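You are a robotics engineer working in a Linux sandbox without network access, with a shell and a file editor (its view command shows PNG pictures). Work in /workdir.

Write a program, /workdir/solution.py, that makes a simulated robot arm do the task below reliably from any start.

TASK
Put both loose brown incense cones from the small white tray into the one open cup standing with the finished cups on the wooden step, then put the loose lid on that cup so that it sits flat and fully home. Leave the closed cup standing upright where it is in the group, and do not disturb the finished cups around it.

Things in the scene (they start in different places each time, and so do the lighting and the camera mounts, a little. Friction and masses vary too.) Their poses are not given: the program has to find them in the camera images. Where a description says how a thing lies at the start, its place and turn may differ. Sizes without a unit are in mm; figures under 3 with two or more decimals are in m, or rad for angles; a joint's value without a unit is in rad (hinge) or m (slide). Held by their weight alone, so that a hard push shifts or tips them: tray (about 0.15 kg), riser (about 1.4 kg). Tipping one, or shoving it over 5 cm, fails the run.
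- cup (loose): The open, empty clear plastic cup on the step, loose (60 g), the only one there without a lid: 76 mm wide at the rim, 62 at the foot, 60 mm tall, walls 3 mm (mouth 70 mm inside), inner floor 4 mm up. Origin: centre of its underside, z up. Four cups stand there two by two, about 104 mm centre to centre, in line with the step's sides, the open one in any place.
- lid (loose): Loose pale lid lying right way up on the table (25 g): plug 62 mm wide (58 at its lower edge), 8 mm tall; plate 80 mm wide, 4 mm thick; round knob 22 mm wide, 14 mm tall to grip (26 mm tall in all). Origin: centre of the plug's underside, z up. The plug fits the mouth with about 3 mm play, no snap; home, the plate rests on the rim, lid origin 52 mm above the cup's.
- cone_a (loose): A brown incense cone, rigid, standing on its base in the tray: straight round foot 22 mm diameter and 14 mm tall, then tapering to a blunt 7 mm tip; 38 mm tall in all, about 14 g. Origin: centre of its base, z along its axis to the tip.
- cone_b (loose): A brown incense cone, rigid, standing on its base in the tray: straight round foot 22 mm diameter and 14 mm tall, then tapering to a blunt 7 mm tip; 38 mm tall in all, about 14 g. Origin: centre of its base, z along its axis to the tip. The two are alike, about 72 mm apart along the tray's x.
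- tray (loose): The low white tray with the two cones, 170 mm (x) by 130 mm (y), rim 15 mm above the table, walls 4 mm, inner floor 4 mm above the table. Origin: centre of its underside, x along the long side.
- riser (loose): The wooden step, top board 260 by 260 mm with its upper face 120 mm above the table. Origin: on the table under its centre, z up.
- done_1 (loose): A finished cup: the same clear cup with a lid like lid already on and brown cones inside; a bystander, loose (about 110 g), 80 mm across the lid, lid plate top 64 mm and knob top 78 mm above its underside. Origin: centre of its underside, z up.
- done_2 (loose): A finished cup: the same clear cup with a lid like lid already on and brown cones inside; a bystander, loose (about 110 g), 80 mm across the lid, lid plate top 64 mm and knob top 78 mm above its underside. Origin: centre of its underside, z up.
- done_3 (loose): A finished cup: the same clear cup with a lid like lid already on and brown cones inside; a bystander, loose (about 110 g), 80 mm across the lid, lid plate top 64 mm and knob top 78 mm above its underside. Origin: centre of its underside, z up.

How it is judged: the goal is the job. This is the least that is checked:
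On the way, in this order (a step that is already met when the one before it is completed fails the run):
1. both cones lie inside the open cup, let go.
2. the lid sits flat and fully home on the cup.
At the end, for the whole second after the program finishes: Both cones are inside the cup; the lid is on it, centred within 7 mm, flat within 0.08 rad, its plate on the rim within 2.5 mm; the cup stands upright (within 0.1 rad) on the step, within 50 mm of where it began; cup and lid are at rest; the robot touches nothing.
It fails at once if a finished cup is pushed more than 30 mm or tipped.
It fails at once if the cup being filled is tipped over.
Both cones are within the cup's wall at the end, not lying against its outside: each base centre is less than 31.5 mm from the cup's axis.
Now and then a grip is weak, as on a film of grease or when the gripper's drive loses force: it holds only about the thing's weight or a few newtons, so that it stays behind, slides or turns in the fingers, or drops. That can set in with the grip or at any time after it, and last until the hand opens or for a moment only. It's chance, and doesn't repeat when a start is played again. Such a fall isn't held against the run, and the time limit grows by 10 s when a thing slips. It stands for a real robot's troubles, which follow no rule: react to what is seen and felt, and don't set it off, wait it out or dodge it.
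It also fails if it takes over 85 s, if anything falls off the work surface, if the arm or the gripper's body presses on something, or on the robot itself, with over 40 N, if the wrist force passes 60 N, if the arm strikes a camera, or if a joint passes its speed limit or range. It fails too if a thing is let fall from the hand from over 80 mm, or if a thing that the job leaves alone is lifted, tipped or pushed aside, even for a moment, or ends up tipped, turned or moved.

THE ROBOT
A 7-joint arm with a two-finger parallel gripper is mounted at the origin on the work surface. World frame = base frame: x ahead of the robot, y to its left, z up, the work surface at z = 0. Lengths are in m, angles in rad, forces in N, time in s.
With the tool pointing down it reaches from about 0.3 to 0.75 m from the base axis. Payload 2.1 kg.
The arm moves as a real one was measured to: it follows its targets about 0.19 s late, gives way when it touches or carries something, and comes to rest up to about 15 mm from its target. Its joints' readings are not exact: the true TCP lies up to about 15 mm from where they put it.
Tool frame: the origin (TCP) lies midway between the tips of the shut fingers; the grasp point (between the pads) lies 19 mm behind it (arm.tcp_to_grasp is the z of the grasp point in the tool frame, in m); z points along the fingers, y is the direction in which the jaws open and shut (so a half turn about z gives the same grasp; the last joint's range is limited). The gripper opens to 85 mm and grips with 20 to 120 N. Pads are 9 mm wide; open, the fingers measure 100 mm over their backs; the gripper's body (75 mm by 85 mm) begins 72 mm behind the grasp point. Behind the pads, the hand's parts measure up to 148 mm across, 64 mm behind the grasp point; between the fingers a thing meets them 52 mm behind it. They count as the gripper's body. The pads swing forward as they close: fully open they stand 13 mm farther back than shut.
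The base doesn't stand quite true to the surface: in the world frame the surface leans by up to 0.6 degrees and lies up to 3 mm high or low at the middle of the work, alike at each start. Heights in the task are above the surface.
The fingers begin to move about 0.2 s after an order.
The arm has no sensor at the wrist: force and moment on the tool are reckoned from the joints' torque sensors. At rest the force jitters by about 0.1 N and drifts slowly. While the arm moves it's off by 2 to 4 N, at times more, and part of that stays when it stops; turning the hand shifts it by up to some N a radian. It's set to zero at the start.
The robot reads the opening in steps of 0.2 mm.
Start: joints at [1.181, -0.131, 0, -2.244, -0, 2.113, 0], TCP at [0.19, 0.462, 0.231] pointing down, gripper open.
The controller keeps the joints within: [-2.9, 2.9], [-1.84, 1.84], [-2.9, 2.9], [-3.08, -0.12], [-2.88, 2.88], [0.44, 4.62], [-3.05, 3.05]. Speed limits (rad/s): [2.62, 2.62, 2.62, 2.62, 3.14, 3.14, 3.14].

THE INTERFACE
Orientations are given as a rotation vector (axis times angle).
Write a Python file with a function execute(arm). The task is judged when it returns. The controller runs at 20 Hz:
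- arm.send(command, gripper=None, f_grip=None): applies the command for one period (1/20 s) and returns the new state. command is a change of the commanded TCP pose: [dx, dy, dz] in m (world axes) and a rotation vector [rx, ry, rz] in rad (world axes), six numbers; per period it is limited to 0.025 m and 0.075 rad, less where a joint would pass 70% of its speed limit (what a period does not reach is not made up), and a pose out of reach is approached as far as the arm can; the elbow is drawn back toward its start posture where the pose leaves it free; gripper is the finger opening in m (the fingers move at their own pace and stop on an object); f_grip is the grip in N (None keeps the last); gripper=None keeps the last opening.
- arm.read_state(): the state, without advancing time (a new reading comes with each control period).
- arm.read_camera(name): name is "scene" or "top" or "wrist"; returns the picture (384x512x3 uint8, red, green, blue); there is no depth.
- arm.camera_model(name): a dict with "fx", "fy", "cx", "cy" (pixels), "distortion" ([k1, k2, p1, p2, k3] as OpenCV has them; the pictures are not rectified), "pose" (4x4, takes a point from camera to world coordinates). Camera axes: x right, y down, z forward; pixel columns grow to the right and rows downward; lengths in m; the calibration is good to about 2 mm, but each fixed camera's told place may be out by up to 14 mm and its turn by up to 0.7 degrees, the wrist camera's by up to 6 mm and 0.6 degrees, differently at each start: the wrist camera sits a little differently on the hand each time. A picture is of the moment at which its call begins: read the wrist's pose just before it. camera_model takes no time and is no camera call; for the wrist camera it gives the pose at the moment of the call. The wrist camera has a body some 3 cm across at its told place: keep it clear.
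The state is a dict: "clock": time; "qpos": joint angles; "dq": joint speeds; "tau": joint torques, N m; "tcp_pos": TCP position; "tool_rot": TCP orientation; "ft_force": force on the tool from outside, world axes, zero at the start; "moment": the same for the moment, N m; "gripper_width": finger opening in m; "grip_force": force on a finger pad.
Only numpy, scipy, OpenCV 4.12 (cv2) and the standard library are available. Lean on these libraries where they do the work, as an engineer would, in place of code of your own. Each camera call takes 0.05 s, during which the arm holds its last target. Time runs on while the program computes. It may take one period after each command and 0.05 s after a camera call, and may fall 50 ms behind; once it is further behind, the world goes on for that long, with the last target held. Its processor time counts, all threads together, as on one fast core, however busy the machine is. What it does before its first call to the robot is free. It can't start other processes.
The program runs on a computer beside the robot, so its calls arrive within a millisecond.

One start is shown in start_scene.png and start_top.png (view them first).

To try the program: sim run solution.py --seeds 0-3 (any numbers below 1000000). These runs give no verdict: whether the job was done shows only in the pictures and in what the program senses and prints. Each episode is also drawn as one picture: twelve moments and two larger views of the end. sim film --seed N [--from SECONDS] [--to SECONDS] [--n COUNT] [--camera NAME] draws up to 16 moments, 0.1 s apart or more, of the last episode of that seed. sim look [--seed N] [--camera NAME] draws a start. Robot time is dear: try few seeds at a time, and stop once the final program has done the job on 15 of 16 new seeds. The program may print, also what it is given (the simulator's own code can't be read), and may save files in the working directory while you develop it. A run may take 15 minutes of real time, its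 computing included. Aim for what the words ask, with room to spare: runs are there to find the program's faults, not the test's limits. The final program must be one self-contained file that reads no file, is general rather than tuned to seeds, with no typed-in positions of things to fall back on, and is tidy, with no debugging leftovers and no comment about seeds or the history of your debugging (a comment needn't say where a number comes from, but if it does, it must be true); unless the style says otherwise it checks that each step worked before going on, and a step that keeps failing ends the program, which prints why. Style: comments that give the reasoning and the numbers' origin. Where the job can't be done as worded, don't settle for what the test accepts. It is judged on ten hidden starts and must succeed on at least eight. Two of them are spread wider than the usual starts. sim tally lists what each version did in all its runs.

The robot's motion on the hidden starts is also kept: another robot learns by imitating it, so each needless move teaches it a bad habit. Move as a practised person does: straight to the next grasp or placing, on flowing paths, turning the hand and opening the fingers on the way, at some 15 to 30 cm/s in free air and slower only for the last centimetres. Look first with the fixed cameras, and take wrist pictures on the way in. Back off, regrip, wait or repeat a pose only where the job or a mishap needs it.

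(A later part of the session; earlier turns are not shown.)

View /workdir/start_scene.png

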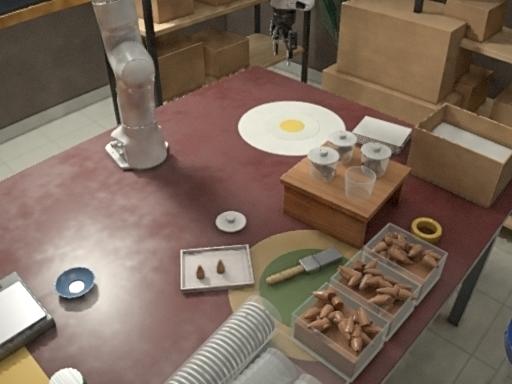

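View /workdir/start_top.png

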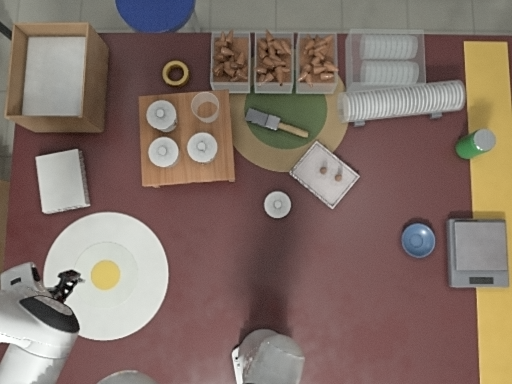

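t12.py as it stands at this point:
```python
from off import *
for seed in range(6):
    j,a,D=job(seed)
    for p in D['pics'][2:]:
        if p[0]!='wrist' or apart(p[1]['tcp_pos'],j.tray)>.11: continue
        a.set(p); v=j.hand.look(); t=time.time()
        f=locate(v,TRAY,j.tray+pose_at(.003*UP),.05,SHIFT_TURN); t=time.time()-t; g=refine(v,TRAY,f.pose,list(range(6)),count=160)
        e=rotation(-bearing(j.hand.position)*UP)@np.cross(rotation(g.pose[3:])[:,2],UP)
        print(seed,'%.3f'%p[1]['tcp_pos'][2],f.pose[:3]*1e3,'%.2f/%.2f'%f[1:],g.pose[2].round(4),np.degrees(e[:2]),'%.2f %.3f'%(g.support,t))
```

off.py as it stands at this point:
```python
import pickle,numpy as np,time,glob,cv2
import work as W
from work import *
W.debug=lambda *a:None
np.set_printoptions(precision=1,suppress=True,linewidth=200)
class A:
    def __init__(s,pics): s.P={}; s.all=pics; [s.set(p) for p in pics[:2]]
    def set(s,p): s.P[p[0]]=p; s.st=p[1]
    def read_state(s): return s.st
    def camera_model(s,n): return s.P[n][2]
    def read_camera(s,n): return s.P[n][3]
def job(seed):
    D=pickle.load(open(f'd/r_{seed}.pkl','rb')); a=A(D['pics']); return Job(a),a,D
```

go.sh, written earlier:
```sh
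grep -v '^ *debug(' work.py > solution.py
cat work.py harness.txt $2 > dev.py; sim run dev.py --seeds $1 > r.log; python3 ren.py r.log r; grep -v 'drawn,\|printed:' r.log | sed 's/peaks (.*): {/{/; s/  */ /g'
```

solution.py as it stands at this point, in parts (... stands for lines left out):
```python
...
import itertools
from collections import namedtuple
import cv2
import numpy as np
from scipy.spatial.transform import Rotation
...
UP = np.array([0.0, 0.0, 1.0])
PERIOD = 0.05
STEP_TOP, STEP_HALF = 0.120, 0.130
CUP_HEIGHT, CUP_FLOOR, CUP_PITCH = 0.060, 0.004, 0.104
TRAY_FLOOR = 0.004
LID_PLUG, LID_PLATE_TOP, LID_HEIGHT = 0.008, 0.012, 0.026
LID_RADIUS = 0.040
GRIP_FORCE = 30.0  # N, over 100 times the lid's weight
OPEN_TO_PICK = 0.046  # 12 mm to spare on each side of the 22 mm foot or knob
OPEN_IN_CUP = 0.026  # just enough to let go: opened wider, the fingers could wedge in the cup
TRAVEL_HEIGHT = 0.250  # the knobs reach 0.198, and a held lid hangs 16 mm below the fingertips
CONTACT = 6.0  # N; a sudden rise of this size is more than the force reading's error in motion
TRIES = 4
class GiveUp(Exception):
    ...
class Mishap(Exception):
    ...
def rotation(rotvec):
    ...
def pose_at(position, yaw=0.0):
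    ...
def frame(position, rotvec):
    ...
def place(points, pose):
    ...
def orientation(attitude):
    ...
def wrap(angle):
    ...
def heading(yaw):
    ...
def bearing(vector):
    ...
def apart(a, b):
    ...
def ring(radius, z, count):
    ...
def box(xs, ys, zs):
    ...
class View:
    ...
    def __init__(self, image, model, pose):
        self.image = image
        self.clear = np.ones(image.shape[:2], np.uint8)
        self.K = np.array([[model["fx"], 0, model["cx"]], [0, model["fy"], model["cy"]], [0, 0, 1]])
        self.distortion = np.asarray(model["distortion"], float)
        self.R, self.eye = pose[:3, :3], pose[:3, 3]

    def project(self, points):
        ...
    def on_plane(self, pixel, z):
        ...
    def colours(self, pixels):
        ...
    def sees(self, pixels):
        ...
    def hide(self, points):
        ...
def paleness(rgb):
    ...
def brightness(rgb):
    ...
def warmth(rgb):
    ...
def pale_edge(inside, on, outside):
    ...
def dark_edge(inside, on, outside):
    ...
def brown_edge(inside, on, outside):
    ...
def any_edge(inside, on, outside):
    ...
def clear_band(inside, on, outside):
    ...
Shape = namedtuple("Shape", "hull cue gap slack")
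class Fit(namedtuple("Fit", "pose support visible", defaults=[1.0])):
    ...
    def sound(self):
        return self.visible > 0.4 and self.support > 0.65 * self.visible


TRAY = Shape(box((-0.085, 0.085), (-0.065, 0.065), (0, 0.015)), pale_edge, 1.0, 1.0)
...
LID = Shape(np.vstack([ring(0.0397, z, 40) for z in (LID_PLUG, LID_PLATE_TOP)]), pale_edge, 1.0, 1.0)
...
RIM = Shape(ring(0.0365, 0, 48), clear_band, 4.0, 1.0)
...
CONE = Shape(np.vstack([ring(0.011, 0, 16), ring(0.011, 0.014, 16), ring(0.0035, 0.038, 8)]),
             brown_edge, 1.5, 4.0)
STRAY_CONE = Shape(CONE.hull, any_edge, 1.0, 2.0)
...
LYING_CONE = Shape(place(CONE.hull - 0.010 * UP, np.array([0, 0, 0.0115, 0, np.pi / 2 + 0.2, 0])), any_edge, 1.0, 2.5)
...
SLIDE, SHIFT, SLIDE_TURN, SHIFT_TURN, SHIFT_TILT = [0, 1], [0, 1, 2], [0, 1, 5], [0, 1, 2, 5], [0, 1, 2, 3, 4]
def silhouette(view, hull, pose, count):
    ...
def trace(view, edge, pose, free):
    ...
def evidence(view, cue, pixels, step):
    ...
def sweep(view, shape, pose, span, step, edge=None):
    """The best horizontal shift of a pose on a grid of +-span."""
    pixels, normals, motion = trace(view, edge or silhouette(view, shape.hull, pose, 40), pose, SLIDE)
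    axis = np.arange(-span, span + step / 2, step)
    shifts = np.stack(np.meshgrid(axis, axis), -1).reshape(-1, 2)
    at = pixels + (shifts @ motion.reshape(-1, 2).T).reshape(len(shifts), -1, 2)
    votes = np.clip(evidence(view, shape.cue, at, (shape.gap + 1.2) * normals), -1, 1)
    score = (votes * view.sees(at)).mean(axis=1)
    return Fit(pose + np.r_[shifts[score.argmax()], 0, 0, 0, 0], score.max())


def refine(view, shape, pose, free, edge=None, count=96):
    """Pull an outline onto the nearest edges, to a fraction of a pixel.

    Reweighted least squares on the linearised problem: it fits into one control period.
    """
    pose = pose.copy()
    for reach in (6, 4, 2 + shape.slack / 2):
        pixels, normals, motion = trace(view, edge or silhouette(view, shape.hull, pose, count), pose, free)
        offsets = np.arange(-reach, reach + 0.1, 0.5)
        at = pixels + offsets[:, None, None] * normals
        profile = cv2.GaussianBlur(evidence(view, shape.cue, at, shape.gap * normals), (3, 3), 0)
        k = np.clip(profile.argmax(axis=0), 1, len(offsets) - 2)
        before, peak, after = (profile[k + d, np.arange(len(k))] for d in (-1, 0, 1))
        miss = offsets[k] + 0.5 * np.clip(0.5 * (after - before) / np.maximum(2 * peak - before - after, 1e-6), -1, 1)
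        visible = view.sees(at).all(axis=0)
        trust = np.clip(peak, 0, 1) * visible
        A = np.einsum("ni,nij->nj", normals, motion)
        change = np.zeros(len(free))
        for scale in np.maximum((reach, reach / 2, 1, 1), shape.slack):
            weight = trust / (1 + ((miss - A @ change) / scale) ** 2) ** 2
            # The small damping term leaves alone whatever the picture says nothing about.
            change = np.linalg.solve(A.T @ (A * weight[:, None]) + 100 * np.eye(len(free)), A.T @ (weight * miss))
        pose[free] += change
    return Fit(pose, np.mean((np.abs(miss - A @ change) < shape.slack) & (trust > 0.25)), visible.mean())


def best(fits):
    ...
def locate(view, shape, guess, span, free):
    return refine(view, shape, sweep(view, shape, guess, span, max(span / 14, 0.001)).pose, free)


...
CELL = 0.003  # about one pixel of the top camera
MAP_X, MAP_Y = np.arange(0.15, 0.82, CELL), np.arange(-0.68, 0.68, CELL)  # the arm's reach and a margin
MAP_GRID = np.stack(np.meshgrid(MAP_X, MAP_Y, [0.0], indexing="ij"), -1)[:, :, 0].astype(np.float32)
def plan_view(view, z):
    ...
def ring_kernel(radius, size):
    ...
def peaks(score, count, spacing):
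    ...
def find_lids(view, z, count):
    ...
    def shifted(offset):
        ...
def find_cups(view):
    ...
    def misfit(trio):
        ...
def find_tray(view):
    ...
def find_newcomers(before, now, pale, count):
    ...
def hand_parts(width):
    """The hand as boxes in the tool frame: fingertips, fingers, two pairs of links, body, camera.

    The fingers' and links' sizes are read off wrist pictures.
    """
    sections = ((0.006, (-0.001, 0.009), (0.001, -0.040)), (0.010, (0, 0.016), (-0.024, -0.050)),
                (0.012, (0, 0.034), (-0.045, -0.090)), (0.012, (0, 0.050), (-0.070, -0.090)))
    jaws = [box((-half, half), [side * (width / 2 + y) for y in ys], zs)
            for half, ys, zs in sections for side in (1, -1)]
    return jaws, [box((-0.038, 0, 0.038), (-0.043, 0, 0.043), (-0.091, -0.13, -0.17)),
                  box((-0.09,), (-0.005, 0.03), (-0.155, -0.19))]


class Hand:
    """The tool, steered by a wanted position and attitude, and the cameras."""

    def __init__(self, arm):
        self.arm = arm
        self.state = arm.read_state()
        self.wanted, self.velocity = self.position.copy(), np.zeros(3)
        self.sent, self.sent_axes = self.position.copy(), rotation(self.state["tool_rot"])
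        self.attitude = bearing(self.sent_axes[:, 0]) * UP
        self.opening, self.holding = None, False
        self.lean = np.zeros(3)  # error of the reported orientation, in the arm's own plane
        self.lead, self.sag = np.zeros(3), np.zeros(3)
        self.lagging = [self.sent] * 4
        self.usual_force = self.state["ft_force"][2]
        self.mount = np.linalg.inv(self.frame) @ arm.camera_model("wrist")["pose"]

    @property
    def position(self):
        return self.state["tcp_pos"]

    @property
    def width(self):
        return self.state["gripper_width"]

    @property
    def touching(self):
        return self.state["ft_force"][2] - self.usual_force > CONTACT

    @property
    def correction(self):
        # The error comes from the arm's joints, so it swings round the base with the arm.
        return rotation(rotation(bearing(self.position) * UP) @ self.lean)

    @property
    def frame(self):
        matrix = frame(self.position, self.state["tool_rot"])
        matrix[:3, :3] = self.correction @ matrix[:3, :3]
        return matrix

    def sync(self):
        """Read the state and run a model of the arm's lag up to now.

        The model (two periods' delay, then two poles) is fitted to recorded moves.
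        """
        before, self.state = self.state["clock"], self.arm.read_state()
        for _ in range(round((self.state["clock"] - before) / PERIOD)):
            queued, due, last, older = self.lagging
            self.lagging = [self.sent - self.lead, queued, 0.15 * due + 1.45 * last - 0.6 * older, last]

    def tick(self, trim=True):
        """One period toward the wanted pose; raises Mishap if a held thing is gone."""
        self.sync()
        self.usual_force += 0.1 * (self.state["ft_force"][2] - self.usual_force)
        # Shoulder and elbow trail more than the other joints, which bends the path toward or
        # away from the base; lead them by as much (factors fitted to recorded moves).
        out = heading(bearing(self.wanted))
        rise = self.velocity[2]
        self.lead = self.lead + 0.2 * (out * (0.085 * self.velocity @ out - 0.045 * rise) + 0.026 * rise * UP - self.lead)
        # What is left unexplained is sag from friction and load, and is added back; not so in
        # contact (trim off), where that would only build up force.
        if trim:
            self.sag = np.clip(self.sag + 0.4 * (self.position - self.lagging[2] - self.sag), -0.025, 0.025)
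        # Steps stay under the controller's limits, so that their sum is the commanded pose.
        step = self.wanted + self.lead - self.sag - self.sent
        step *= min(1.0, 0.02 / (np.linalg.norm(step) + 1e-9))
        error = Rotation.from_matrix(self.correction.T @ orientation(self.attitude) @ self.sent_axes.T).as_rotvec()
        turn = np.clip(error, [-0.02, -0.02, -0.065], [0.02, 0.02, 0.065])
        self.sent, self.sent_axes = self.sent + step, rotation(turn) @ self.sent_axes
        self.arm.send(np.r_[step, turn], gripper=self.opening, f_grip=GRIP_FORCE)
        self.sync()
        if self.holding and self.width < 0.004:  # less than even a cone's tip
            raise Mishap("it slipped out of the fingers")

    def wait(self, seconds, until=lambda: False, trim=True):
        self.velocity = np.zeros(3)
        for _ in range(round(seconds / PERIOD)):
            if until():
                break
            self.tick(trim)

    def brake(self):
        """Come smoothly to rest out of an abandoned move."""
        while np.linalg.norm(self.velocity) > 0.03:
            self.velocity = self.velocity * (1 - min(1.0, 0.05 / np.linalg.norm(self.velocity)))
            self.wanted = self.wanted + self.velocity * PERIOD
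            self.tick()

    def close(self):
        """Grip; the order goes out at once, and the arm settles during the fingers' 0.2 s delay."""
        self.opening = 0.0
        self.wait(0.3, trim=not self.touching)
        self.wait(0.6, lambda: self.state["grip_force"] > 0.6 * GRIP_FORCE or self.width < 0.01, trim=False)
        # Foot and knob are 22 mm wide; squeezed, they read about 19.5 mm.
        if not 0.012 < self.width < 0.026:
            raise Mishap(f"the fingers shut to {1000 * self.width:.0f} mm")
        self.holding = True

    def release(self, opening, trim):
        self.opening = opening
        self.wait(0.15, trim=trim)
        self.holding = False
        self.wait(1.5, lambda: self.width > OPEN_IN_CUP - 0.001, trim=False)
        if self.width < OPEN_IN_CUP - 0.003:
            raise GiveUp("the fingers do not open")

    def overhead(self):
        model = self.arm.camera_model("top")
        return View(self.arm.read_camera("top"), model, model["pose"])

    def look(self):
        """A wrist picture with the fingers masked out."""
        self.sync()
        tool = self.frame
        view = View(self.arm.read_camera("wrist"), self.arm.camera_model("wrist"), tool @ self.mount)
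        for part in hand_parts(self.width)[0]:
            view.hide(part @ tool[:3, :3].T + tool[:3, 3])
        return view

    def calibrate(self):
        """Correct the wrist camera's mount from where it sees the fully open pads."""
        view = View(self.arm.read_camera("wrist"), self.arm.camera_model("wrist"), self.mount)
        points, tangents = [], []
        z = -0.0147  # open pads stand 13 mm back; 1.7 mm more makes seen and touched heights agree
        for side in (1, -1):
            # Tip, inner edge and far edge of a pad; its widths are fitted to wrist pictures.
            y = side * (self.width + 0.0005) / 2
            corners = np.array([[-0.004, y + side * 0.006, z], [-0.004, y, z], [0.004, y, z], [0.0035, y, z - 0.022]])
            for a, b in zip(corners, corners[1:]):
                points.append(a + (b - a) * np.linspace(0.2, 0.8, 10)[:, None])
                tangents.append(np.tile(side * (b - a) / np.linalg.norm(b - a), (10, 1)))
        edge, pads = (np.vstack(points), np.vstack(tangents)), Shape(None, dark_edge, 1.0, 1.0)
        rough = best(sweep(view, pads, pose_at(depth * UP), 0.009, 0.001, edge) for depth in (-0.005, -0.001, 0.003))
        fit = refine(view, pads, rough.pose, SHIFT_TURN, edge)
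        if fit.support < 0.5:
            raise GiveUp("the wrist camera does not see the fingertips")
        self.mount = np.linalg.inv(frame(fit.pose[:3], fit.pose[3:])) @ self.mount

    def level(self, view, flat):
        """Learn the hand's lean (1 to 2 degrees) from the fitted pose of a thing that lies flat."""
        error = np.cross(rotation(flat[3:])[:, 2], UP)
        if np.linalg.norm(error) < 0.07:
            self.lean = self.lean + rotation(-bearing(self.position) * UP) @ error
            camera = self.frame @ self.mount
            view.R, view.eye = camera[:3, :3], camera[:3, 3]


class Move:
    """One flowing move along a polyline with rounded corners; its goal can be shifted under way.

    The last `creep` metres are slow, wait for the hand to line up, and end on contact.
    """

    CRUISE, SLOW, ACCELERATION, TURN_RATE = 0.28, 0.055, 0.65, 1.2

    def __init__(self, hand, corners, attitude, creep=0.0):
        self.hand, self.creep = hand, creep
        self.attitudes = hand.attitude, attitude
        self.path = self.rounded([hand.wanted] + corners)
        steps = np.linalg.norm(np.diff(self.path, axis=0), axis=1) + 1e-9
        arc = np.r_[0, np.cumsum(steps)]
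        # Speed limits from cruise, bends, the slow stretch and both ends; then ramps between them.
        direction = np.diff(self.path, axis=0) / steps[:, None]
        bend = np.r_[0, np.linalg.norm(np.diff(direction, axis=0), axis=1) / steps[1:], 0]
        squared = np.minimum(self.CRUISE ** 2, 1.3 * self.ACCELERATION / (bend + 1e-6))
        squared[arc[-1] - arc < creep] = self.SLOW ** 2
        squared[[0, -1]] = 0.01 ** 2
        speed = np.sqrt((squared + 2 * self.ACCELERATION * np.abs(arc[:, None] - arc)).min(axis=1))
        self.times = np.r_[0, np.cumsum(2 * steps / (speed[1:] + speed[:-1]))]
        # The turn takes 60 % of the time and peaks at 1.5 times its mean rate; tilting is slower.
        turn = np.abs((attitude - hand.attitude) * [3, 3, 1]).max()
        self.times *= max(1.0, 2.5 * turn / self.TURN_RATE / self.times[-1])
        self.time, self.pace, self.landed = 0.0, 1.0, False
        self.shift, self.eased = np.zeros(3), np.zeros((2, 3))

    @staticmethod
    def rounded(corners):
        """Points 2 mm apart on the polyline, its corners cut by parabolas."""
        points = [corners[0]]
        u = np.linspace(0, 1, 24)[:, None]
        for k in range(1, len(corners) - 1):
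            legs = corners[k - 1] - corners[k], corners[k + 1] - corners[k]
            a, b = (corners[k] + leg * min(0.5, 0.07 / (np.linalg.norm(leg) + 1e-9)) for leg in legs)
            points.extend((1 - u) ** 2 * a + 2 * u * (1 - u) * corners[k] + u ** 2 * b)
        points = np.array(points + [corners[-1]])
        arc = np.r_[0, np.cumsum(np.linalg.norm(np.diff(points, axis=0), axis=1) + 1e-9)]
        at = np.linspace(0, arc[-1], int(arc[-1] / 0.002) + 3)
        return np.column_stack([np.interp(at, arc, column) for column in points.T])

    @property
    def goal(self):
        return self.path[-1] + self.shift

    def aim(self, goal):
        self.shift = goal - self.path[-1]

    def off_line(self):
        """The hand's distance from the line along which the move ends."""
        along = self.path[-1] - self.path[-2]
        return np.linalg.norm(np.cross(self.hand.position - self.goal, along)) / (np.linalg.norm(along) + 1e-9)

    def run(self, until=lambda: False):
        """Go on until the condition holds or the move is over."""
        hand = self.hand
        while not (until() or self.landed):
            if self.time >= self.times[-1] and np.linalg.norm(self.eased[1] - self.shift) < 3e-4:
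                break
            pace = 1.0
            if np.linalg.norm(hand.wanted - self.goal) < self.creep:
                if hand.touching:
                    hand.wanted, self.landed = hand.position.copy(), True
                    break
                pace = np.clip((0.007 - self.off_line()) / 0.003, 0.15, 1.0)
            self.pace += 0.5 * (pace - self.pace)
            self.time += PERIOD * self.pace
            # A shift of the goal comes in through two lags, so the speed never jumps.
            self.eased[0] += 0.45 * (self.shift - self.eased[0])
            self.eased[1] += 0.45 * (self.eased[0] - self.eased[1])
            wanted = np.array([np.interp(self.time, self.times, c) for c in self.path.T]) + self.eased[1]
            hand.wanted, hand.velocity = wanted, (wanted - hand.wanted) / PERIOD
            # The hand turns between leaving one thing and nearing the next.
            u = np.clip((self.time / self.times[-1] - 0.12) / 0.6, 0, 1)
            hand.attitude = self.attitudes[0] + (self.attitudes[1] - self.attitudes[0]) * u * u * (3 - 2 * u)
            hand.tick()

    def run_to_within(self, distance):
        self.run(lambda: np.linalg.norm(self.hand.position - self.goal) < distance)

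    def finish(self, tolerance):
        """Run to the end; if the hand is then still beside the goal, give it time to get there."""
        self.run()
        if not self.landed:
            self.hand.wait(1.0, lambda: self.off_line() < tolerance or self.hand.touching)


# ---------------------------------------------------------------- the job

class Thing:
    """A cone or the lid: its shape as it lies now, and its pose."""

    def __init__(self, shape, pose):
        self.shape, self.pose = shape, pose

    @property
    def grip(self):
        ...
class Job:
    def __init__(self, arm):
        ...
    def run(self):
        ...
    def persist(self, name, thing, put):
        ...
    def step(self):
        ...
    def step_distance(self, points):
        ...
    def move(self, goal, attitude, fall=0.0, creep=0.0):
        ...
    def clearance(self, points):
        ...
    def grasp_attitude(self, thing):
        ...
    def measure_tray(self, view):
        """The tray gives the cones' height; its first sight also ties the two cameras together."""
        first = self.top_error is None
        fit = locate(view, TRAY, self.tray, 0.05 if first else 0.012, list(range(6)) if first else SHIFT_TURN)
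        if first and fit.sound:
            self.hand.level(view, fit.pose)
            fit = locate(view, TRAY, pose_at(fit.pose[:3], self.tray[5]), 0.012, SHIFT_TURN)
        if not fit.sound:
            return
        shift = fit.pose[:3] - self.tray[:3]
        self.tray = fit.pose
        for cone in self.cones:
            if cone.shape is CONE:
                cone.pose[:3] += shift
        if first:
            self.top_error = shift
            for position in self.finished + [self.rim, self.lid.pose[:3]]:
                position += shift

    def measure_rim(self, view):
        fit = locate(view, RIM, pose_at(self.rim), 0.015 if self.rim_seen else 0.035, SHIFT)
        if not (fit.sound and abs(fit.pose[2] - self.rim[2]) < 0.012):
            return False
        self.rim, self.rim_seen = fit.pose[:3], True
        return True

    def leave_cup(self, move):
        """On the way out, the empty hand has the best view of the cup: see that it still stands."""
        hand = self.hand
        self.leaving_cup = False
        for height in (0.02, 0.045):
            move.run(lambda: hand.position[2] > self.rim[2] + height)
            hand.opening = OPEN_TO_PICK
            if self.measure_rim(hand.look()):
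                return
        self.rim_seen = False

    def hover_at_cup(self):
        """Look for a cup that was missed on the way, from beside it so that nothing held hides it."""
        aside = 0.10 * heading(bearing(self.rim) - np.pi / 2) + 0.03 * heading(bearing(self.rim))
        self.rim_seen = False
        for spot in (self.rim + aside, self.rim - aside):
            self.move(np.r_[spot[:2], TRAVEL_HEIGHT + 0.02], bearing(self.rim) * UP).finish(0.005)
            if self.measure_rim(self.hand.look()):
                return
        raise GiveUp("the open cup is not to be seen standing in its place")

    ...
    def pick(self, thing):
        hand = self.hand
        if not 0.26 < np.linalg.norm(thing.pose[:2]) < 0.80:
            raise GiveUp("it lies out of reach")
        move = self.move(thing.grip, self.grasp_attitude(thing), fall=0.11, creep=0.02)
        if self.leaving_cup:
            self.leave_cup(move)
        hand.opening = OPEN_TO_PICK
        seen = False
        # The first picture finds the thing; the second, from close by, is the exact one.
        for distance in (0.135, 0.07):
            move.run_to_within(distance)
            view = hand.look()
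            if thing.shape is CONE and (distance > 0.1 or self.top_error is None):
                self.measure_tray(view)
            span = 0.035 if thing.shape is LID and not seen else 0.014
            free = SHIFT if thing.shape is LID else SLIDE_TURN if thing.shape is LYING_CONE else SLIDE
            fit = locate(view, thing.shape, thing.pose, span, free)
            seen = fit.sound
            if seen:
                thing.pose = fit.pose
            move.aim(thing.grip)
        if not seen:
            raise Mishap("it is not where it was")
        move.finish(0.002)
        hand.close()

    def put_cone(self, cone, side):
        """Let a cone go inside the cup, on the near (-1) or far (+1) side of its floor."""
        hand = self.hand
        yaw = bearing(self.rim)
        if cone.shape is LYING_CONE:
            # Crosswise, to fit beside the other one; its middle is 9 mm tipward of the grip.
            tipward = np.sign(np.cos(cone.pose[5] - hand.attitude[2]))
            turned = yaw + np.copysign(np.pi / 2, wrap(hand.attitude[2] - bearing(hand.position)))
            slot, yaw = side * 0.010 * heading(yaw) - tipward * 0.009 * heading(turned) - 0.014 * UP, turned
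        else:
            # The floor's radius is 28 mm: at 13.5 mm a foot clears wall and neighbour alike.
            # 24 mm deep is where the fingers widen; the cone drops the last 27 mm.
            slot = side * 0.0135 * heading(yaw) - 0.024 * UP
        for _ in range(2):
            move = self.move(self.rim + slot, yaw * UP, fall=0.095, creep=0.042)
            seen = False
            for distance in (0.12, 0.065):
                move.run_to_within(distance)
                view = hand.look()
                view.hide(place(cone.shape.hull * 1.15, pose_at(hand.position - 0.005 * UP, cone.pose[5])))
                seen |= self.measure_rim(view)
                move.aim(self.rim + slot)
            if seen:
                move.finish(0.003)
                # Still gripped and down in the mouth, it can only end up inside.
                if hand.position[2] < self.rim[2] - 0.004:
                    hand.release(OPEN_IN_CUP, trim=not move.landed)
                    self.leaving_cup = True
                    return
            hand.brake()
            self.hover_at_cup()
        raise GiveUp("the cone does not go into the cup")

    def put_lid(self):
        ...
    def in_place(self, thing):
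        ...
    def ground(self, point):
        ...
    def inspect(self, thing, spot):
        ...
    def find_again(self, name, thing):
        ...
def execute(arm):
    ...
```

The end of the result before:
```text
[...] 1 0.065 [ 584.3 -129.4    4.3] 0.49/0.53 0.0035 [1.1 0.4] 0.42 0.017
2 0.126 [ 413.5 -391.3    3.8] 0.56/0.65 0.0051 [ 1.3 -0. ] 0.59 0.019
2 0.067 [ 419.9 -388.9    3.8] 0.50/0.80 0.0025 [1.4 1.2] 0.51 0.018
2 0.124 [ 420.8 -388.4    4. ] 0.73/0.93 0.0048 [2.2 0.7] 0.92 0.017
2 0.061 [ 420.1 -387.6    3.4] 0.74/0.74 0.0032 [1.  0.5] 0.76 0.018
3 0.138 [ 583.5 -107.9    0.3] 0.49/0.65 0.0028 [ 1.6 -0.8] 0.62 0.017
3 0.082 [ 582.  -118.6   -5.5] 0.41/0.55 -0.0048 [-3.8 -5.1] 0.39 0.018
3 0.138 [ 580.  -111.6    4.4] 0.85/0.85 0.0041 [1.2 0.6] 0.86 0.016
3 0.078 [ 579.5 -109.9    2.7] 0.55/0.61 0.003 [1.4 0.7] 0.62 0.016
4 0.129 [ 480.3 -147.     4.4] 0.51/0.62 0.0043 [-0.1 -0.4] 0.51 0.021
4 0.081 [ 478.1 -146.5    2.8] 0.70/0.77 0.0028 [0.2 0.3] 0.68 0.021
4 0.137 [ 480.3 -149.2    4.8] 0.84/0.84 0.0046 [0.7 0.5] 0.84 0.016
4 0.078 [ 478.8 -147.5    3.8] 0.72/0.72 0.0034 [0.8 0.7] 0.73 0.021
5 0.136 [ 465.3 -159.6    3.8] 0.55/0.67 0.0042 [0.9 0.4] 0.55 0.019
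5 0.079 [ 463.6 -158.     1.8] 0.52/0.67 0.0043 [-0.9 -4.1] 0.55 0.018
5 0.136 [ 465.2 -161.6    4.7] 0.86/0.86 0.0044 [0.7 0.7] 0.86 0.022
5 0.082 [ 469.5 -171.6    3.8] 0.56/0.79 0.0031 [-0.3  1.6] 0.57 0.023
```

```bash
cd /workdir; python3 - <<'E'
import re
s=open('work.py').read()
def rep(a,b):
    global s
    assert s.count(a)==1,(s.count(a),a); s=s.replace(a,b)
def cut(a,b,new=''):
    global s
    i=s.index(a); j=s.index(b,i); s=s[:i]+new+s[j:]
rep("    votes = np.clip(evidence(view, shape.cue, at, (shape.gap + 1.2) * normals), -1, 1)",
"""    gap = max(shape.gap + 1.2, 0.9 * step * np.abs(motion).max())  # no edge may fall between two shifts
    votes = np.clip(evidence(view, shape.cue, at, gap * normals), -1, 1)""")
rep("max(span / 14, 0.001)","max(span / 17, 0.001)")
rep("for reach in (6, 4, 2 + shape.slack / 2)","for reach in (8, 5, 3, 2 + shape.slack / 2)")
cut("    def level(","\nclass Move:")
rep("        self.lean = np.zeros(3)  # error of the reported orientation, in the arm's own plane\n","")
cut("        # The error comes from the arm's joints","\n    @property\n    def frame",'''        """Turns the reported orientation into the true one.

        Wrist pictures of the level tray show this arm's hand leaning about 1.5 degrees out of
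        the arm's plane, at every start and unknown to the joint readings.
        """
        return rotation(np.radians(1.5) * heading(bearing(self.position)))
''')
cut("    def look(self):","    def calibrate",'''    def wrist_view(self, image, held):
        """The wrist camera as it stands now, with the fingers and what they hold masked out."""
        tool = self.frame
        view = View(image, self.lens, tool @ self.mount)
        for part in hand_parts(self.width)[0]:
            view.hide(part @ tool[:3, :3].T + tool[:3, 3])
        if held is not None:
            view.hide(held + self.position)
        return view

    def look(self, held=None):
        self.sync()
        return self.wrist_view(self.arm.read_camera("wrist"), held)

    def would_see(self, shape, pose, held=None):
        """The share of a thing's outline that a wrist picture taken now would show."""
        view = self.wrist_view(None, held)
        points, _ = silhouette(view, shape.hull, pose, 40)
        return view.sees(view.project(place(points, pose))[None]).mean()

''')
rep('''        self.mount = np.linalg.inv(self.frame) @ arm.camera_model("wrist")["pose"]
''','''        self.lens = arm.camera_model("wrist")
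        self.mount = np.linalg.inv(frame(self.position, self.state["tool_rot"])) @ self.lens["pose"]
''')
rep('View(self.arm.read_camera("wrist"), self.arm.camera_model("wrist"), self.mount)','View(self.arm.read_camera("wrist"), self.lens, self.mount)')
rep("np.ones(image.shape[:2], np.uint8)","np.ones((384, 512), np.uint8)")
cut("        fit = locate(view, TRAY, self.tray, 0.05","        debug('tray'","        fit = locate(view, TRAY, self.tray, 0.05 if first else 0.012, SHIFT_TURN)\n")
open('work.py','w').write(s)
E
python3 t12.py
```

```text
0 0.140 [ 544.7 -179.1   -1.4] 0.72/0.73 -0.0018 [-0.1  0.7] 0.72 0.024
0 0.105 [ 543.3 -179.5   -1.3] 0.74/0.76 -0.0018 [-0.1  0.5] 0.73 0.024
0 0.059 [ 542.7 -179.2   -1.4] 0.64/0.65 -0.0018 [-0.2  0.5] 0.61 0.024
0 0.144 [ 545.  -181.    -1.9] 0.83/0.83 -0.0019 [0.1 0.7] 0.84 0.024
0 0.108 [ 543.5 -181.1   -2. ] 0.89/0.89 -0.0022 [0.2 0.7] 0.89 0.024
0 0.067 [ 543.  -180.9   -2.2] 0.77/0.77 -0.0024 [0.1 0.5] 0.76 0.026
1 0.155 [ 577.1 -130.4    4.7] 0.69/0.72 0.0038 [-0.4  0.7] 0.69 0.031
1 0.097 [ 575.3 -130.6    3.6] 0.53/0.62 0.0047 [-1.6 -0.7] 0.57 0.031
1 0.065 [ 574.7 -130.6    3.5] 0.57/0.57 0.0042 [-0.8  0.3] 0.56 0.033
2 0.126 [ 415.3 -388.9    4.6] 0.59/0.65 0.0043 [-0.2 -0. ] 0.59 0.029
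2 0.067 [ 412.4 -389.4    4.3] 0.76/0.82 0.0037 [-0.7  0.3] 0.82 0.030
2 0.124 [ 423.  -386.1    3.9] 0.86/0.93 0.0039 [0.7 0.7] 0.92 0.030
2 0.061 [ 421.5 -386.1    3.3] 0.74/0.74 0.003 [-0.5  0.5] 0.76 0.030
3 0.138 [ 583.8 -105.3    1.4] 0.60/0.65 0.0026 [ 0.1 -0.8] 0.62 0.029
3 0.082 [ 581.1 -105.5    3.3] 0.51/0.57 0.004 [-0.6  0.6] 0.47 0.030
3 0.138 [ 580.5 -108.1    4. ] 0.85/0.85 0.0038 [-0.2  0.6] 0.86 0.029
3 0.078 [ 579.7 -107.9    3.5] 0.62/0.62 0.0034 [-0.1  0.7] 0.62 0.030
4 0.129 [ 481.  -143.9    3.9] 0.51/0.62 0.0037 [-1.6 -0.4] 0.51 0.029
4 0.081 [ 478.8 -144.5    3.3] 0.69/0.77 0.0035 [-1.4  0.2] 0.68 0.029
4 0.137 [ 481.1 -145.7    3.2] 0.83/0.83 0.0031 [-0.8  0.5] 0.84 0.029
4 0.078 [ 479.5 -145.6    3.2] 0.73/0.73 0.003 [-0.7  0.7] 0.73 0.030
5 0.136 [ 469.6 -154.8   -2.2] 0.53/0.68 -0.0032 [-0.6  0.5] 0.53 0.025
5 0.079 [ 467.8 -155.1   -4.3] 0.55/0.69 -0.0034 [-1.1 -3.3] 0.56 0.026
5 0.136 [ 469.3 -156.7   -3.8] 0.88/0.88 -0.0038 [-0.8  0.7] 0.88 0.024
5 0.082 [ 468.  -156.6   -3.4] 0.75/0.77 -0.0036 [-0.8  0.4] 0.77 0.024
```

```bash
cd /workdir; cat > t13.py <<'E'
from off import *
W.debug=lambda *a: print(a[1].pose[[0,1,2,5]]*1e3,'%.2f'%a[1].support,end=' | ')
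for i,f in enumerate(sorted(glob.glob('d/s*.pkl'))):
    D=pickle.load(open(f,'rb')); a=A([(n,D['state'],*D[n]) for n in ('top','wrist')]); Hand(a).calibrate()
    if i%4==3: print()
E
python3 t13.py; python3 - <<'E'
s=open('work.py').read()
s=s.replace("for reach in (8, 5, 3, 2 + shape.slack / 2)","for reach in (6, 4, 3, 2 + shape.slack / 2)")
s=s.replace("rough = best(sweep(view, pads, pose_at(depth * UP), 0.009, 0.001, edge) for depth in (-0.005, -0.001, 0.003))\n        fit = refine(view, pads, rough.pose, SHIFT_TURN, edge)",
"fit = best(refine(view, pads, sweep(view, pads, pose_at(depth * UP), 0.009, 0.001, edge).pose, SHIFT_TURN, edge)\n                   for depth in (-0.005, -0.001, 0.003))")
open('work.py','w').write(s)
E
echo; python3 t13.py; python3 t12.py
```

```text
[ 1.6  0.7 -7.2 -7.9] 0.77 | [ 3.5  4.6 -0.9 -5.4] 1.00 | [ 5.6 -0.6  0.8  4. ] 1.00 | [ 0.9  0.3 -2.5 -4.2] 1.00 | 
[-0.1  0.4  4.6 -8.2] 0.97 | [-5.9  1.2 -4.2  4.2] 0.77 | [ -1.3   0.7 -10.2  -6.9] 0.80 | [ 1.3  2.  -1.5 -5.9] 1.00 | 
[ 2.7  2.3 -1.3  6. ] 1.00 | [-1.7  0.  -7.4 -0.7] 0.80 | [ 4.6  4.3  3.1 -6.3] 1.00 | [ 3.2  0.2 -3.5  4.4] 0.83 | 
[-0.7  1.  -3.7 -3.2] 0.98 | [ 1.1 -2.8 -2.9  2.3] 1.00 | [ 0.  -0.7 -1.7 63.9] 0.75 | [ 0.5  5.9 -3.8 -2. ] 1.00 | 
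[ 4.3  1.3 -3.2  0.4] 1.00 | [-2.3  1.3 -3.9  6.5] 1.00 | [ 1.9  1.5 -9.8  3.6] 0.78 | [2.5 3.4 0.1 7.3] 1.00 | 
[ 1.   0.3 -2.3 -5.1] 0.98 | [-0.8  0.1 -1.7 -0.3] 1.00 | [ 3.1 -0.4  1.9 -6.9] 1.00 | [ 0.6  1.1 -9.2  3.6] 0.72 | 

[ 4.2 -1.2 -1.7 -7.5] 0.93 | [ 3.5  4.6 -0.9 -5.3] 1.00 | [ 5.6 -0.6  0.8  4. ] 1.00 | [ 0.9  0.3 -2.5 -4.2] 1.00 | 
[-0.1  0.4  4.6 -8.2] 0.97 | [-3.1 -1.   2.4  4.6] 0.95 | [ 1.3 -1.3 -4.5 -7. ] 0.97 | [ 1.3  2.  -1.5 -5.9] 1.00 | 
[ 2.7  2.3 -1.3  5.9] 1.00 | [ 0.9 -2.  -1.6 -0.5] 0.98 | [ 4.6  4.3  3.1 -6.4] 1.00 | [ 5.7 -1.6  1.8  3.8] 0.95 | 
[-0.7  1.  -3.7 -3.2] 0.98 | [ 1.1 -2.8 -2.9  2.3] 1.00 | [ 3.7 -0.9 -0.9 -6.1] 0.87 | [ 0.5  5.9 -3.8 -2. ] 1.00 | 
[ 4.3  1.3 -3.2  0.4] 1.00 | [-2.3  1.3 -3.9  6.5] 1.00 | [ 4.6 -0.5 -4.2  3.3] 0.95 | [2.5 3.4 0.1 7.3] 1.00 | 
[ 1.   0.3 -2.3 -5.1] 0.98 | [-0.8  0.1 -1.7 -0.4] 1.00 | [ 3.1 -0.4  1.9 -7. ] 1.00 | [ 2.5 -0.3 -5.2  3.3] 1.00 | 
0 0.140 [ 541.6 -180.2    4. ] 0.72/0.73 0.0037 [-0.1  0.7] 0.73 0.033
0 0.105 [ 540.2 -180.5    4.1] 0.75/0.76 0.0037 [-0.1  0.5] 0.74 0.032
0 0.059 [ 539.6 -180.1    4. ] 0.65/0.66 0.0037 [-0.2  0.5] 0.61 0.033
0 0.144 [ 542.  -182.     3.6] 0.82/0.82 0.0036 [0.1 0.7] 0.82 0.032
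0 0.108 [ 540.5 -182.1    3.5] 0.89/0.89 0.0033 [0.2 0.7] 0.89 0.032
0 0.067 [ 539.9 -181.9    3.3] 0.77/0.77 0.0031 [0.1 0.5] 0.76 0.033
1 0.155 [ 577.1 -130.4    4.7] 0.69/0.72 0.0038 [-0.4  0.7] 0.69 0.032
1 0.097 [ 575.3 -130.6    3.6] 0.53/0.62 0.0048 [-1.6 -0.8] 0.57 0.032
1 0.065 [ 574.7 -130.6    3.5] 0.57/0.57 0.0042 [-0.8  0.2] 0.56 0.032
2 0.126 [ 415.3 -388.9    4.6] 0.59/0.65 0.0043 [-0.2 -0. ] 0.59 0.030
2 0.067 [ 412.4 -389.4    4.3] 0.76/0.82 0.0037 [-0.7  0.3] 0.82 0.031
2 0.124 [ 423.  -386.1    3.9] 0.86/0.93 0.0039 [0.7 0.7] 0.91 0.029
2 0.061 [ 421.5 -386.1    3.3] 0.74/0.74 0.003 [-0.5  0.5] 0.76 0.025
3 0.138 [ 583.8 -105.3    1.5] 0.59/0.65 0.0026 [ 0.1 -0.8] 0.61 0.027
3 0.082 [ 581.1 -105.5    3.3] 0.51/0.57 0.0033 [-1.7 -0.3] 0.49 0.025
3 0.138 [ 580.5 -108.1    4. ] 0.85/0.85 0.0038 [-0.2  0.6] 0.86 0.026
3 0.078 [ 579.7 -107.9    3.4] 0.62/0.62 0.0034 [-0.1  0.7] 0.62 0.026
4 0.129 [ 481.  -143.9    4. ] 0.51/0.62 0.0037 [-1.6 -0.4] 0.51 0.023
4 0.081 [ 478.8 -144.5    3.3] 0.69/0.77 0.0035 [-1.3  0.2] 0.68 0.025
4 0.137 [ 481.1 -145.7    3.2] 0.83/0.83 0.0031 [-0.8  0.5] 0.84 0.024
4 0.078 [ 479.5 -145.6    3.2] 0.73/0.73 0.003 [-0.7  0.7] 0.73 0.024
5 0.136 [ 466.1 -156.3    4.4] 0.53/0.67 0.0034 [-0.6  0.4] 0.55 0.023
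5 0.079 [ 464.3 -156.3    2.3] 0.54/0.68 0.0031 [-1.  -3.2] 0.56 0.024
5 0.136 [ 466.  -158.1    2.9] 0.86/0.86 0.0029 [-0.8  0.7] 0.86 0.023
5 0.082 [ 464.7 -158.     3.3] 0.78/0.79 0.0031 [-0.8  0.4] 0.78 0.025
```

```bash
cd /workdir; cat > ed.py <<'E'
s=open('work.py').read()
def rep(a,b):
    global s
    assert s.count(a)==1,(s.count(a),a); s=s.replace(a,b)
def cut(a,b,new=''):
    global s
    i=s.index(a); j=s.index(b,i); s=s[:i]+new+s[j:]
def save(): open('work.py','w').write(s)
E
python3 - <<'E'
from ed import *
cut("    def run_to_within(","\n\n# ---------------------------------------------------------------- the job",'''    def run_to_within(self, distance, or_until=lambda: False):
        self.run(lambda: self.left < distance or or_until())

    def finish(self, tolerance):
        """Run to the end; if the hand is then still beside the goal, give it time to get there."""
        self.run()
        self.hand.wait(1.0, lambda: self.land() or self.off_line() < tolerance)
''')
cut("                if hand.touching:\n","                pace = np.clip","                if self.land():\n                    break\n")
rep('''    def run(self, until=lambda: False):''','''    def land(self):
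        """On contact, end the move where the hand is."""
        if self.creep and self.hand.touching and not self.landed:
            self.hand.wanted, self.landed = self.hand.position.copy(), True
            debug('landed', self.hand.state['clock'], self.hand.position - self.goal)
        return self.landed

    def run(self, until=lambda: False):''')
rep('''    def aim(self, goal):''','''    @property
    def left(self):
        return np.linalg.norm(self.hand.position - self.goal)

    def aim(self, goal):''')
cut("        seen = False\n        # The first picture finds","        if not seen:\n",'''        # The first picture finds the thing as soon as the fingers no longer hide it (for a cone,
        # its tray); the second, from close by, is the exact one.
        landmark = (TRAY, self.tray) if thing.shape is CONE else (thing.shape, thing.pose)
        move.run_to_within(0.105, lambda: move.left < 0.17 and hand.would_see(*landmark) > 0.8)
        if thing.shape is CONE:
            self.measure_tray(hand.look())
        else:
            self.measure(thing, hand.look(), 0.035)
        move.aim(thing.grip)
        move.run_to_within(0.07)
        view = hand.look()
        if self.top_error is None:
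            self.measure_tray(view)
        seen = self.measure(thing, view, 0.016)
        move.aim(thing.grip)
''')
rep('''    def measure_rim(self, view):''','''    @staticmethod
    def measure(thing, view, span):
        """Only the lid is large enough to tell its height by its size."""
        free = SHIFT if thing.shape is LID else SLIDE_TURN if thing.shape is LYING_CONE else SLIDE
        fit = locate(view, thing.shape, thing.pose, span, free)
        debug('thing', fit)
        if fit.sound:
            thing.pose = fit.pose
        return fit.sound

    def measure_rim(self, view):''')
cut("            move = self.move(self.rim + slot","            if seen:\n",'''            move = self.move(self.rim + slot, yaw * UP, fall=0.10, creep=0.042)
            # Look as soon as enough of the rim shows; again from close by if that was far off or failed.
            move.run_to_within(0.06, lambda: move.left < 0.13 and hand.would_see(RIM, pose_at(self.rim), held) > 0.6)
            seen = self.measure_rim(hand.look(held))
            move.aim(self.rim + slot)
            if move.left > 0.09 or not seen:
                move.run_to_within(0.06 if seen else 0.05)
                seen |= self.measure_rim(hand.look(held))
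                move.aim(self.rim + slot)
''')
rep("        for _ in range(2):\n            move = self.move(self.rim","        held = place(1.15 * cone.shape.hull, pose_at(-0.005 * UP, cone.pose[5] + yaw - hand.attitude[2]))\n        for _ in range(2):\n            move = self.move(self.rim")
rep("return self.visible > 0.4 and self.support > 0.65 * self.visible","return self.visible > 0.35 and self.support > 0.65 * self.visible")
save()
E
bash go.sh 2,5-11
```

```text
seed 2: ran (29.65 s)
 {'wrist_N': 3.69, 'joint_speed': 0.3}
 872791
 pads [ 5.6 -0.6 0.8 0. 0. 4.3] s1.00/1.00
 tray [ 414.4 -389.1 4.6 0. 0. 171.8] s0.77/0.79
 thing [ 386.8 -387.2 8.6 0. 0. 0. ] s1.00/1.00
 closed 4.9 0.0194 30.0111 [ 0.3 1.7 -0.6]
 rim [420.8 427. 188.2 0. 0. 0. ] s0.55/0.60 [414.9 391.5 242.2]
 release 9.9 0.0214 [ 0.3 0.4 -1.4] True
 rim [420.5 426.6 190.3 0. 0. 0. ] s0.54/0.65 [412.9 412.7 213.3]
 tray [ 416.2 -390.7 3.3 0. 0. 169.9] s0.81/0.81
 thing [ 444. -405.5 7.3 0. 0. 0. ] s1.00/1.00
 closed 15.1 0.0196 30.1092 [1.1 1.1 0.2]
 rim [420.9 426.4 189.9 0. 0. 0. ] s0.55/0.59 [432. 385.2 261.7]
 rim [421.4 426.7 187.5 0. 0. 0. ] s0.74/0.74 [429.2 435.7 220.3]
 release 20.1 0.0196 [-0.9 -1.8 0.8] True
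 rim [421. 426.5 189.7 0. 0. 0. ] s0.79/0.84 [433.2 433.7 211.9]
 thing [547.8 40.6 5.2 0. 0. 0. ] s1.00/1.00
 thing [546. 40.5 5. 0. 0. 0. ] s0.94/0.94
 closed 23.95 0.0194 30.0381 [-2.9 0.1 0.6]
 held [-1.7 -2.7 16.6] [422.9 424.8 231.1 0. 0. 0. ] s0.49/0.68
 release 27.4 0.0194 [-0.6 -1. 1.2] False
 seated [-0.4 -1.3 -8.9] [420.7 425.3 180.8 20.4 16.3 0. ] s0.88/0.88
 Both cones are in the cup and its lid is home.
seed 5: ran (26.95 s)
 {'wrist_N': 3.95, 'joint_speed': 0.27}
 311409
 pads [-3.1 -1. 2.5 0. 0. 4.5] s0.95/1.00
 tray [ 465.3 -156.3 4.2 0. 0. -2692.6] s0.47/0.68
 thing [ 426.5 -161.1 8.2 0. 0. 0. ] s0.97/1.00
 closed 4.65 0.0194 29.9156 [0.1 0.9 0.4]
 rim [490.9 423.2 188.3 0. 0. 0. ] s0.44/0.44 [480.7 367.9 250.9]
 rim [491.1 423.2 189.2 0. 0. 0. ] s0.54/0.54 [480.2 402.1 219.6]
 release 8.75 0.0194 [ 0.9 0.2 -0.2] True
 rim [490.8 423.6 189.4 0. 0. 0. ] s0.56/0.61 [480.9 410.7 214.1]
 tray [ 466.7 -158.1 2.6 0. 0. -2695.5] s0.82/0.82
 thing [ 485.6 -143.6 6.6 0. 0. 0. ] s0.93/1.00
 closed 13.1 0.0194 30.1687 [0.5 0.4 0.5]
 rim [491.5 422.9 188.4 0. 0. 0. ] s0.60/0.62 [501.1 390.4 259.7]
 rim [491.6 423.4 188.2 0. 0. 0. ] s0.69/0.72 [501.2 431.1 219.4]
 release 17.2 0.0194 [-0.8 -2.3 1.4] True
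 rim [491.4 423.5 188.5 0. 0. 0. ] s0.82/0.82 [503.2 430.4 212.9]
 thing [663.1 25.6 5.3 0. 0. 0. ] s0.82/0.82
 thing [661. 25. 5.8 0. 0. 0. ] s0.90/0.90
 closed 21.25 0.0194 30.6591 [-1.9 1.1 0.2]
 held [-1.1 -1.7 16.4] [495. 418.9 233.3 0. 0. 0. ] s0.55/0.66
 release 24.7 0.0194 [ 0.8 -0. 0.9] False
 seated [ 1.4 -0.2 -7.9] [492.8 423.3 180.6 9.8 14. 0. ] s0.83/0.83
 Both cones are in the cup and its lid is home.
seed 6: ran (24.85 s)
 {'wrist_N': 3.86, 'joint_speed': 0.29}
 014767
 pads [ 1.3 -1.3 -4.4 0. 0. -6.9] s0.97/1.00
 tray [ 575. -189.4 4.6 0. 0. 83. ] s0.52/0.54
 thing [ 533.7 -179.3 8.6 0. 0. 0. ] s0.86/1.00
 closed 5.1 0.0194 29.9135 [-0. -0.1 0.3]
 rim [516.8 175.9 188.2 0. 0. 0. ] s0.49/0.53 [498.1 106.8 255.4]
 rim [517.7 177.7 187.1 0. 0. 0. ] s0.57/0.68 [505.6 173.4 220.5]
 release 8.55 0.0194 [-2.2 -0.9 2.5] True
 rim [517.2 177.7 187.7 0. 0. 0. ] s0.58/0.65 [506.7 170. 211.9]
 tray [ 576.5 -191.7 3.5 0. 0. 79. ] s0.81/0.81
 thing [ 590.1 -197.5 7.5 0. 0. 0. ] s0.94/1.00
 closed 12.25 0.0196 30.3176 [-0.1 1. 0.2]
 rim [516.9 175.6 186.6 0. 0. 0. ] s0.96/1.00 [542.7 93.3 251.6]
 rim [517.8 177.4 186.3 0. 0. 0. ] s0.77/0.77 [534.3 180.6 221.5]
 release 15.75 0.0196 [-2.4 -1.1 2. ] True
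 rim [517.5 177.6 186.7 0. 0. 0. ] s0.83/0.83 [531.5 178.9 209.2]
 thing [462.1 0.6 6.2 0. 0. 0. ] s1.00/1.00
 thing [460.8 1.9 5.6 0. 0. 0. ] s0.96/0.96
 closed 19.7 0.0194 30.1222 [-1.6 0.1 0.2]
 held [-1. -0.4 16.7] [518.9 173.5 228.5 0. 0. 0. ] s0.69/0.69
 release 22.6 0.0194 [-2.3 -0.9 1.9] False
 seated [-1.8 -1.1 -8.4] [515.7 176.5 178.3 -5.1 -6.2 0. ] s0.90/0.90
 Both cones are in the cup and its lid is home.
seed 7: ran (29.55 s)
 {'wrist_N': 4.39, 'joint_speed': 0.3}
 954219
 pads [ 1.3 1.9 -1.5 0. 0. -6. ] s1.00/1.00
 tray [490.3 -87.1 3.3 0. 0. 232.8] s0.57/0.64
 thing [453.1 -76.9 7.3 0. 0. 0. ] s1.00/1.00
 closed 4.0 0.0196 30.0986 [-2. 0.5 -0.1]
 rim [514.8 398.5 196.3 0. 0. 0. ] s0.18/0.18 [471.7 369.4 243.6]
 rim [522.7 408.3 178.4 0. 0. 0. ] s0.12/0.18 [472.2 384.1 206.3]
 rim [518.8 399.7 189.8 0. 0. 0. ] s0.92/1.00 [561.6 331.2 270. ]
 rim [518.9 399.7 188.9 0. 0. 0. ] s0.95/1.00 [572.2 333.3 262.8]
 rim [518.4 401.5 189.5 0. 0. 0. ] s0.61/0.66 [505.6 393.1 224.6]
 release 10.3 0.0196 [ 0.5 0.4 -0.7] True
 rim [517.9 401.3 189.8 0. 0. 0. ] s0.57/0.64 [507.8 390.3 213.9]
 tray [491.7 -90.3 1. 0. 0. 225.1] s0.91/0.95
 thing [527.1 -78.8 5. 0. 0. 0. ] s0.89/1.00
 closed 14.35 0.0197 30.4822 [-2.1 1.1 0.7]
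 rim [518.3 399.2 190.5 0. 0. 0. ] s0.59/0.64 [531.3 320.3 257.3]
 rim [518.9 401.1 187.6 0. 0. 0. ] s0.73/0.73 [527.7 408.2 220.8]
 release 18.2 0.0197 [-0.9 -2. 0.6] True
 rim [518.5 401.1 188.7 0. 0. 0. ] s0.84/0.84 [530.5 406.7 212.2]
 thing [ 383.1 -297.1 4.1 0. 0. 0. ] s0.81/0.81
 thing [ 380.1 -296.4 5.3 0. 0. 0. ] s0.95/0.95
 closed 23.1 0.0194 30.1232 [-1.3 1.8 0.4]
 held [-1.4 -1.2 15.9] [517.5 398.6 233.3 0. 0. 0. ] s0.59/0.68
 release 27.3 0.0194 [-0.4 -1.2 1.2] False
 seated [ 0.9 -0.4 -8.6] [519.4 400.7 180.1 6.9 0.5 0. ] s0.85/0.85
 Both cones are in the cup and its lid is home.
seed 8: ran (23.75 s)
 {'wrist_N': 4.11, 'joint_speed': 0.26}
 250883
 pads [ 2.7 2.3 -1.3 0. 0. 5.9] s1.00/1.00
 tray [ 532.8 29.3 3.9 0. 0. -2754.2] s0.77/0.77
 thing [524.7 14.3 7.9 0. 0. 0. ] s0.98/1.00
 closed 3.9 0.0194 29.8804 [-1.8 0.8 0.3]
 rim [571.5 222.8 187.3 0. 0. 0. ] s0.28/0.36 [528.9 161.3 254.2]
 rim [572.4 222.2 187. 0. 0. 0. ] s0.46/0.67 [560.7 217.1 217.5]
 release 7.05 0.0194 [-2.5 -0.3 1.7] True
 rim [572. 221.7 189. 0. 0. 0. ] s0.45/0.65 [560.5 215.2 212.8]
 tray [ 533.4 27.2 2.2 0. 0. -2755.7] s0.90/0.90
 thing [562.5 53.2 6.2 0. 0. 0. ] s0.89/1.00
 closed 11.2 0.0196 30.4966 [0.2 0.4 0.6]
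 rim [570.3 219.5 191. 0. 0. 0. ] s0.60/0.76 [566.6 123. 238. ]
 rim [572.8 221.7 186.4 0. 0. 0. ] s0.76/0.76 [586.2 225.4 220.4]
 release 14.25 0.0196 [-2. -1. 0.9] True
 rim [572.5 221.5 188.3 0. 0. 0. ] s0.83/0.83 [585.5 224.4 211.5]
 thing [ 437.1 -209.5 4.8 0. 0. 0. ] s1.00/1.00
 thing [ 434.7 -208.9 4.7 0. 0. 0. ] s0.97/0.97
 closed 18.2 0.0194 30.1263 [-1.5 1.2 0.7]
 held [-1.1 -0.8 15.8] [574.5 216.2 233.4 0. 0. 0. ] s0.67/0.69
 release 21.5 0.0194 [-1.3 -0.7 1.6] False
 seated [-0.3 -0.6 -9.1] [572.2 220.8 179.2 11.9 -10.6 0. ] s0.89/0.89
 Both cones are in the cup and its lid is home.
seed 9: ran (30.55 s)
 {'wrist_N': 2.82, 'joint_speed': 0.28}
 962411
 pads [ 0.9 -2. -1.6 0. 0. -0.6] s1.00/1.00
 tray [ 556.8 -344.3 3.2 0. 0. -63.7] s0.56/0.67
 thing [ 518. -341.5 7.2 0. 0. 0. ] s0.89/1.00
 closed 5.45 0.0196 30.9035 [ 0.3 -0.4 -0.7]
 rim [512.6 373. 187.3 0. 0. 0. ] s0.41/0.41 [494.8 330.1 230.2]
 release 10.15 0.0196 [3. 2.1 1.1] True
 rim [512.6 373. 189.4 0. 0. 0. ] s0.62/0.62 [501.7 361.1 212. ]
 tray [ 557.2 -346.2 4. 0. 0. -65.8] s0.82/0.82
 thing [ 573.9 -359. 8. 0. 0. 0. ] s0.86/1.00
 closed 15.55 0.0196 30.8295 [-0.7 0.3 -0.4]
 rim [512.8 372.4 189. 0. 0. 0. ] s0.59/0.62 [530.2 315.2 259.6]
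 rim [513.5 372.9 187.1 0. 0. 0. ] s0.74/0.74 [523.8 380.5 220.9]
 release 20.2 0.0196 [-0.9 -2.2 1.4] True
 rim [513.3 372.8 189.2 0. 0. 0. ] s0.83/0.83 [525.5 378.9 212.3]
 thing [630.6 -5.6 4.6 0. 0. 0. ] s0.98/0.98
 thing [629.3 -5.3 4.4 0. 0. 0. ] s0.97/0.97
 closed 25.0 0.0196 30.8971 [0.2 0.7 0.4]
 held [ 0. -0.5 15.8] [514.5 367.5 233.7 0. 0. 0. ] s0.60/0.68
 release 28.3 0.0196 [-0.7 -0.7 0.7] False
 seated [-0.7 -1.4 -8.6] [512.5 371.4 180.6 5.3 17.9 0. ] s0.90/0.90
 Both cones are in the cup and its lid is home.
seed 10: ran (24.25 s)
 {'wrist_N': 3.92, 'joint_speed': 0.26}
 974272
 pads [ 4.6 4.3 3.1 0. 0. -6.3] s1.00/1.00
 tray [ 529.9 -139.5 4.3 0. 0. -479.4] s0.78/0.78
 thing [ 496. -135.1 8.3 0. 0. 0. ] s0.96/1.00
 closed 4.85 0.0194 30.3042 [0.4 1.1 0.1]
 rim [617.2 72.4 188. 0. 0. 0. ] s0.49/0.55 [581.2 61. 249. ]
 release 8.15 0.0194 [ 0.2 -0.5 -0.2] True
 rim [617.3 73. 187.4 0. 0. 0. ] s0.50/0.64 [602.6 67.6 214.2]
 tray [ 529.3 -142.8 3.9 0. 0. -481.3] s0.98/0.98
 thing [ 553.4 -175.2 7.9 0. 0. 0. ] s0.95/1.00
 closed 11.45 0.0194 30.1567 [-2.2 1.1 0.3]
 rim [616.9 71.5 186.1 0. 0. 0. ] s0.80/0.91 [602.6 -10. 254.9]
 rim [618.1 72.5 186. 0. 0. 0. ] s0.77/0.77 [633.5 72.8 216.4]
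 release 14.65 0.0194 [-2.9 -0.8 2.9] True
 rim [617.9 72.7 186.3 0. 0. 0. ] s0.78/0.84 [632.2 71.6 209.9]
 thing [ 572.9 -325.5 6.1 0. 0. 0. ] s0.84/0.84
 thing [ 570.7 -325. 6.2 0. 0. 0. ] s0.96/0.96
 closed 18.55 0.0194 30.6178 [-0.8 2. -0.2]
 held [-1.6 -0.4 16.7] [618.8 69.3 225.7 0. 0. 0. ] s0.68/0.70
 release 22.0 0.0194 [-0.4 -0.9 1.1] False
 seated [-0.1 -1.6 -7.9] [617.8 71.1 178.4 -8. 6.8 0. ] s0.86/0.86
 Both cones are in the cup and its lid is home.
seed 11: ran (28.85 s)
 {'wrist_N': 3.11, 'joint_speed': 0.28}
 179330
 pads [ 5.7 -1.6 1.8 0. 0. 4. ] s0.95/1.00
 tray [ 525.4 -350.6 3.8 0. 0. -61.3] s0.50/0.55
 thing [ 497.1 -334.3 7.8 0. 0. 0. ] s0.99/1.00
 closed 5.5 0.0194 30.364 [ 0.1 -0.3 0.2]
 rim [546.5 330.5 188.6 0. 0. 0. ] s0.34/0.39 [510.9 316.3 235.6]
 release 10.3 0.0194 [ 1.8 0.5 -2.3] True
 rim [547. 329.4 191.3 0. 0. 0. ] s0.53/0.61 [533.3 318.8 214.3]
 tray [ 526. -354. 4.9 0. 0. -59.8] s0.75/0.81
 thing [ 544.7 -356.5 8.9 0. 0. 0. ] s0.99/1.00
 closed 15.15 0.0194 30.3849 [-0.5 2.3 -0.4]
 rim [545.8 324.7 201.1 0. 0. 0. ] s0.43/0.66 [558.8 247.6 259.6]
 rim [548.3 329.7 186.6 0. 0. 0. ] s0.76/0.76 [556.8 332.6 232.2]
 release 19.65 0.0194 [-1.1 -2.1 1.3] True
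 rim [547.9 328.8 190.5 0. 0. 0. ] s0.72/0.81 [558.3 328.3 222. ]
 thing [573.9 -50.2 6.5 0. 0. 0. ] s0.95/1.00
 thing [572.9 -50. 3.9 0. 0. 0. ] s0.96/0.96
 closed 23.35 0.0196 30.5356 [-2.5 0.7 0.7]
 held [-1.3 -1.4 15.1] [549.4 326.7 232.1 0. 0. 0. ] s0.62/0.68
 release 26.6 0.0196 [-0.5 -0.4 1.5] False
 seated [-0.6 -0.4 -9.2] [547.3 328.4 181.4 10.3 -0.5 0. ] s0.88/0.88
 Both cones are in the cup and its lid is home.
8 run
```

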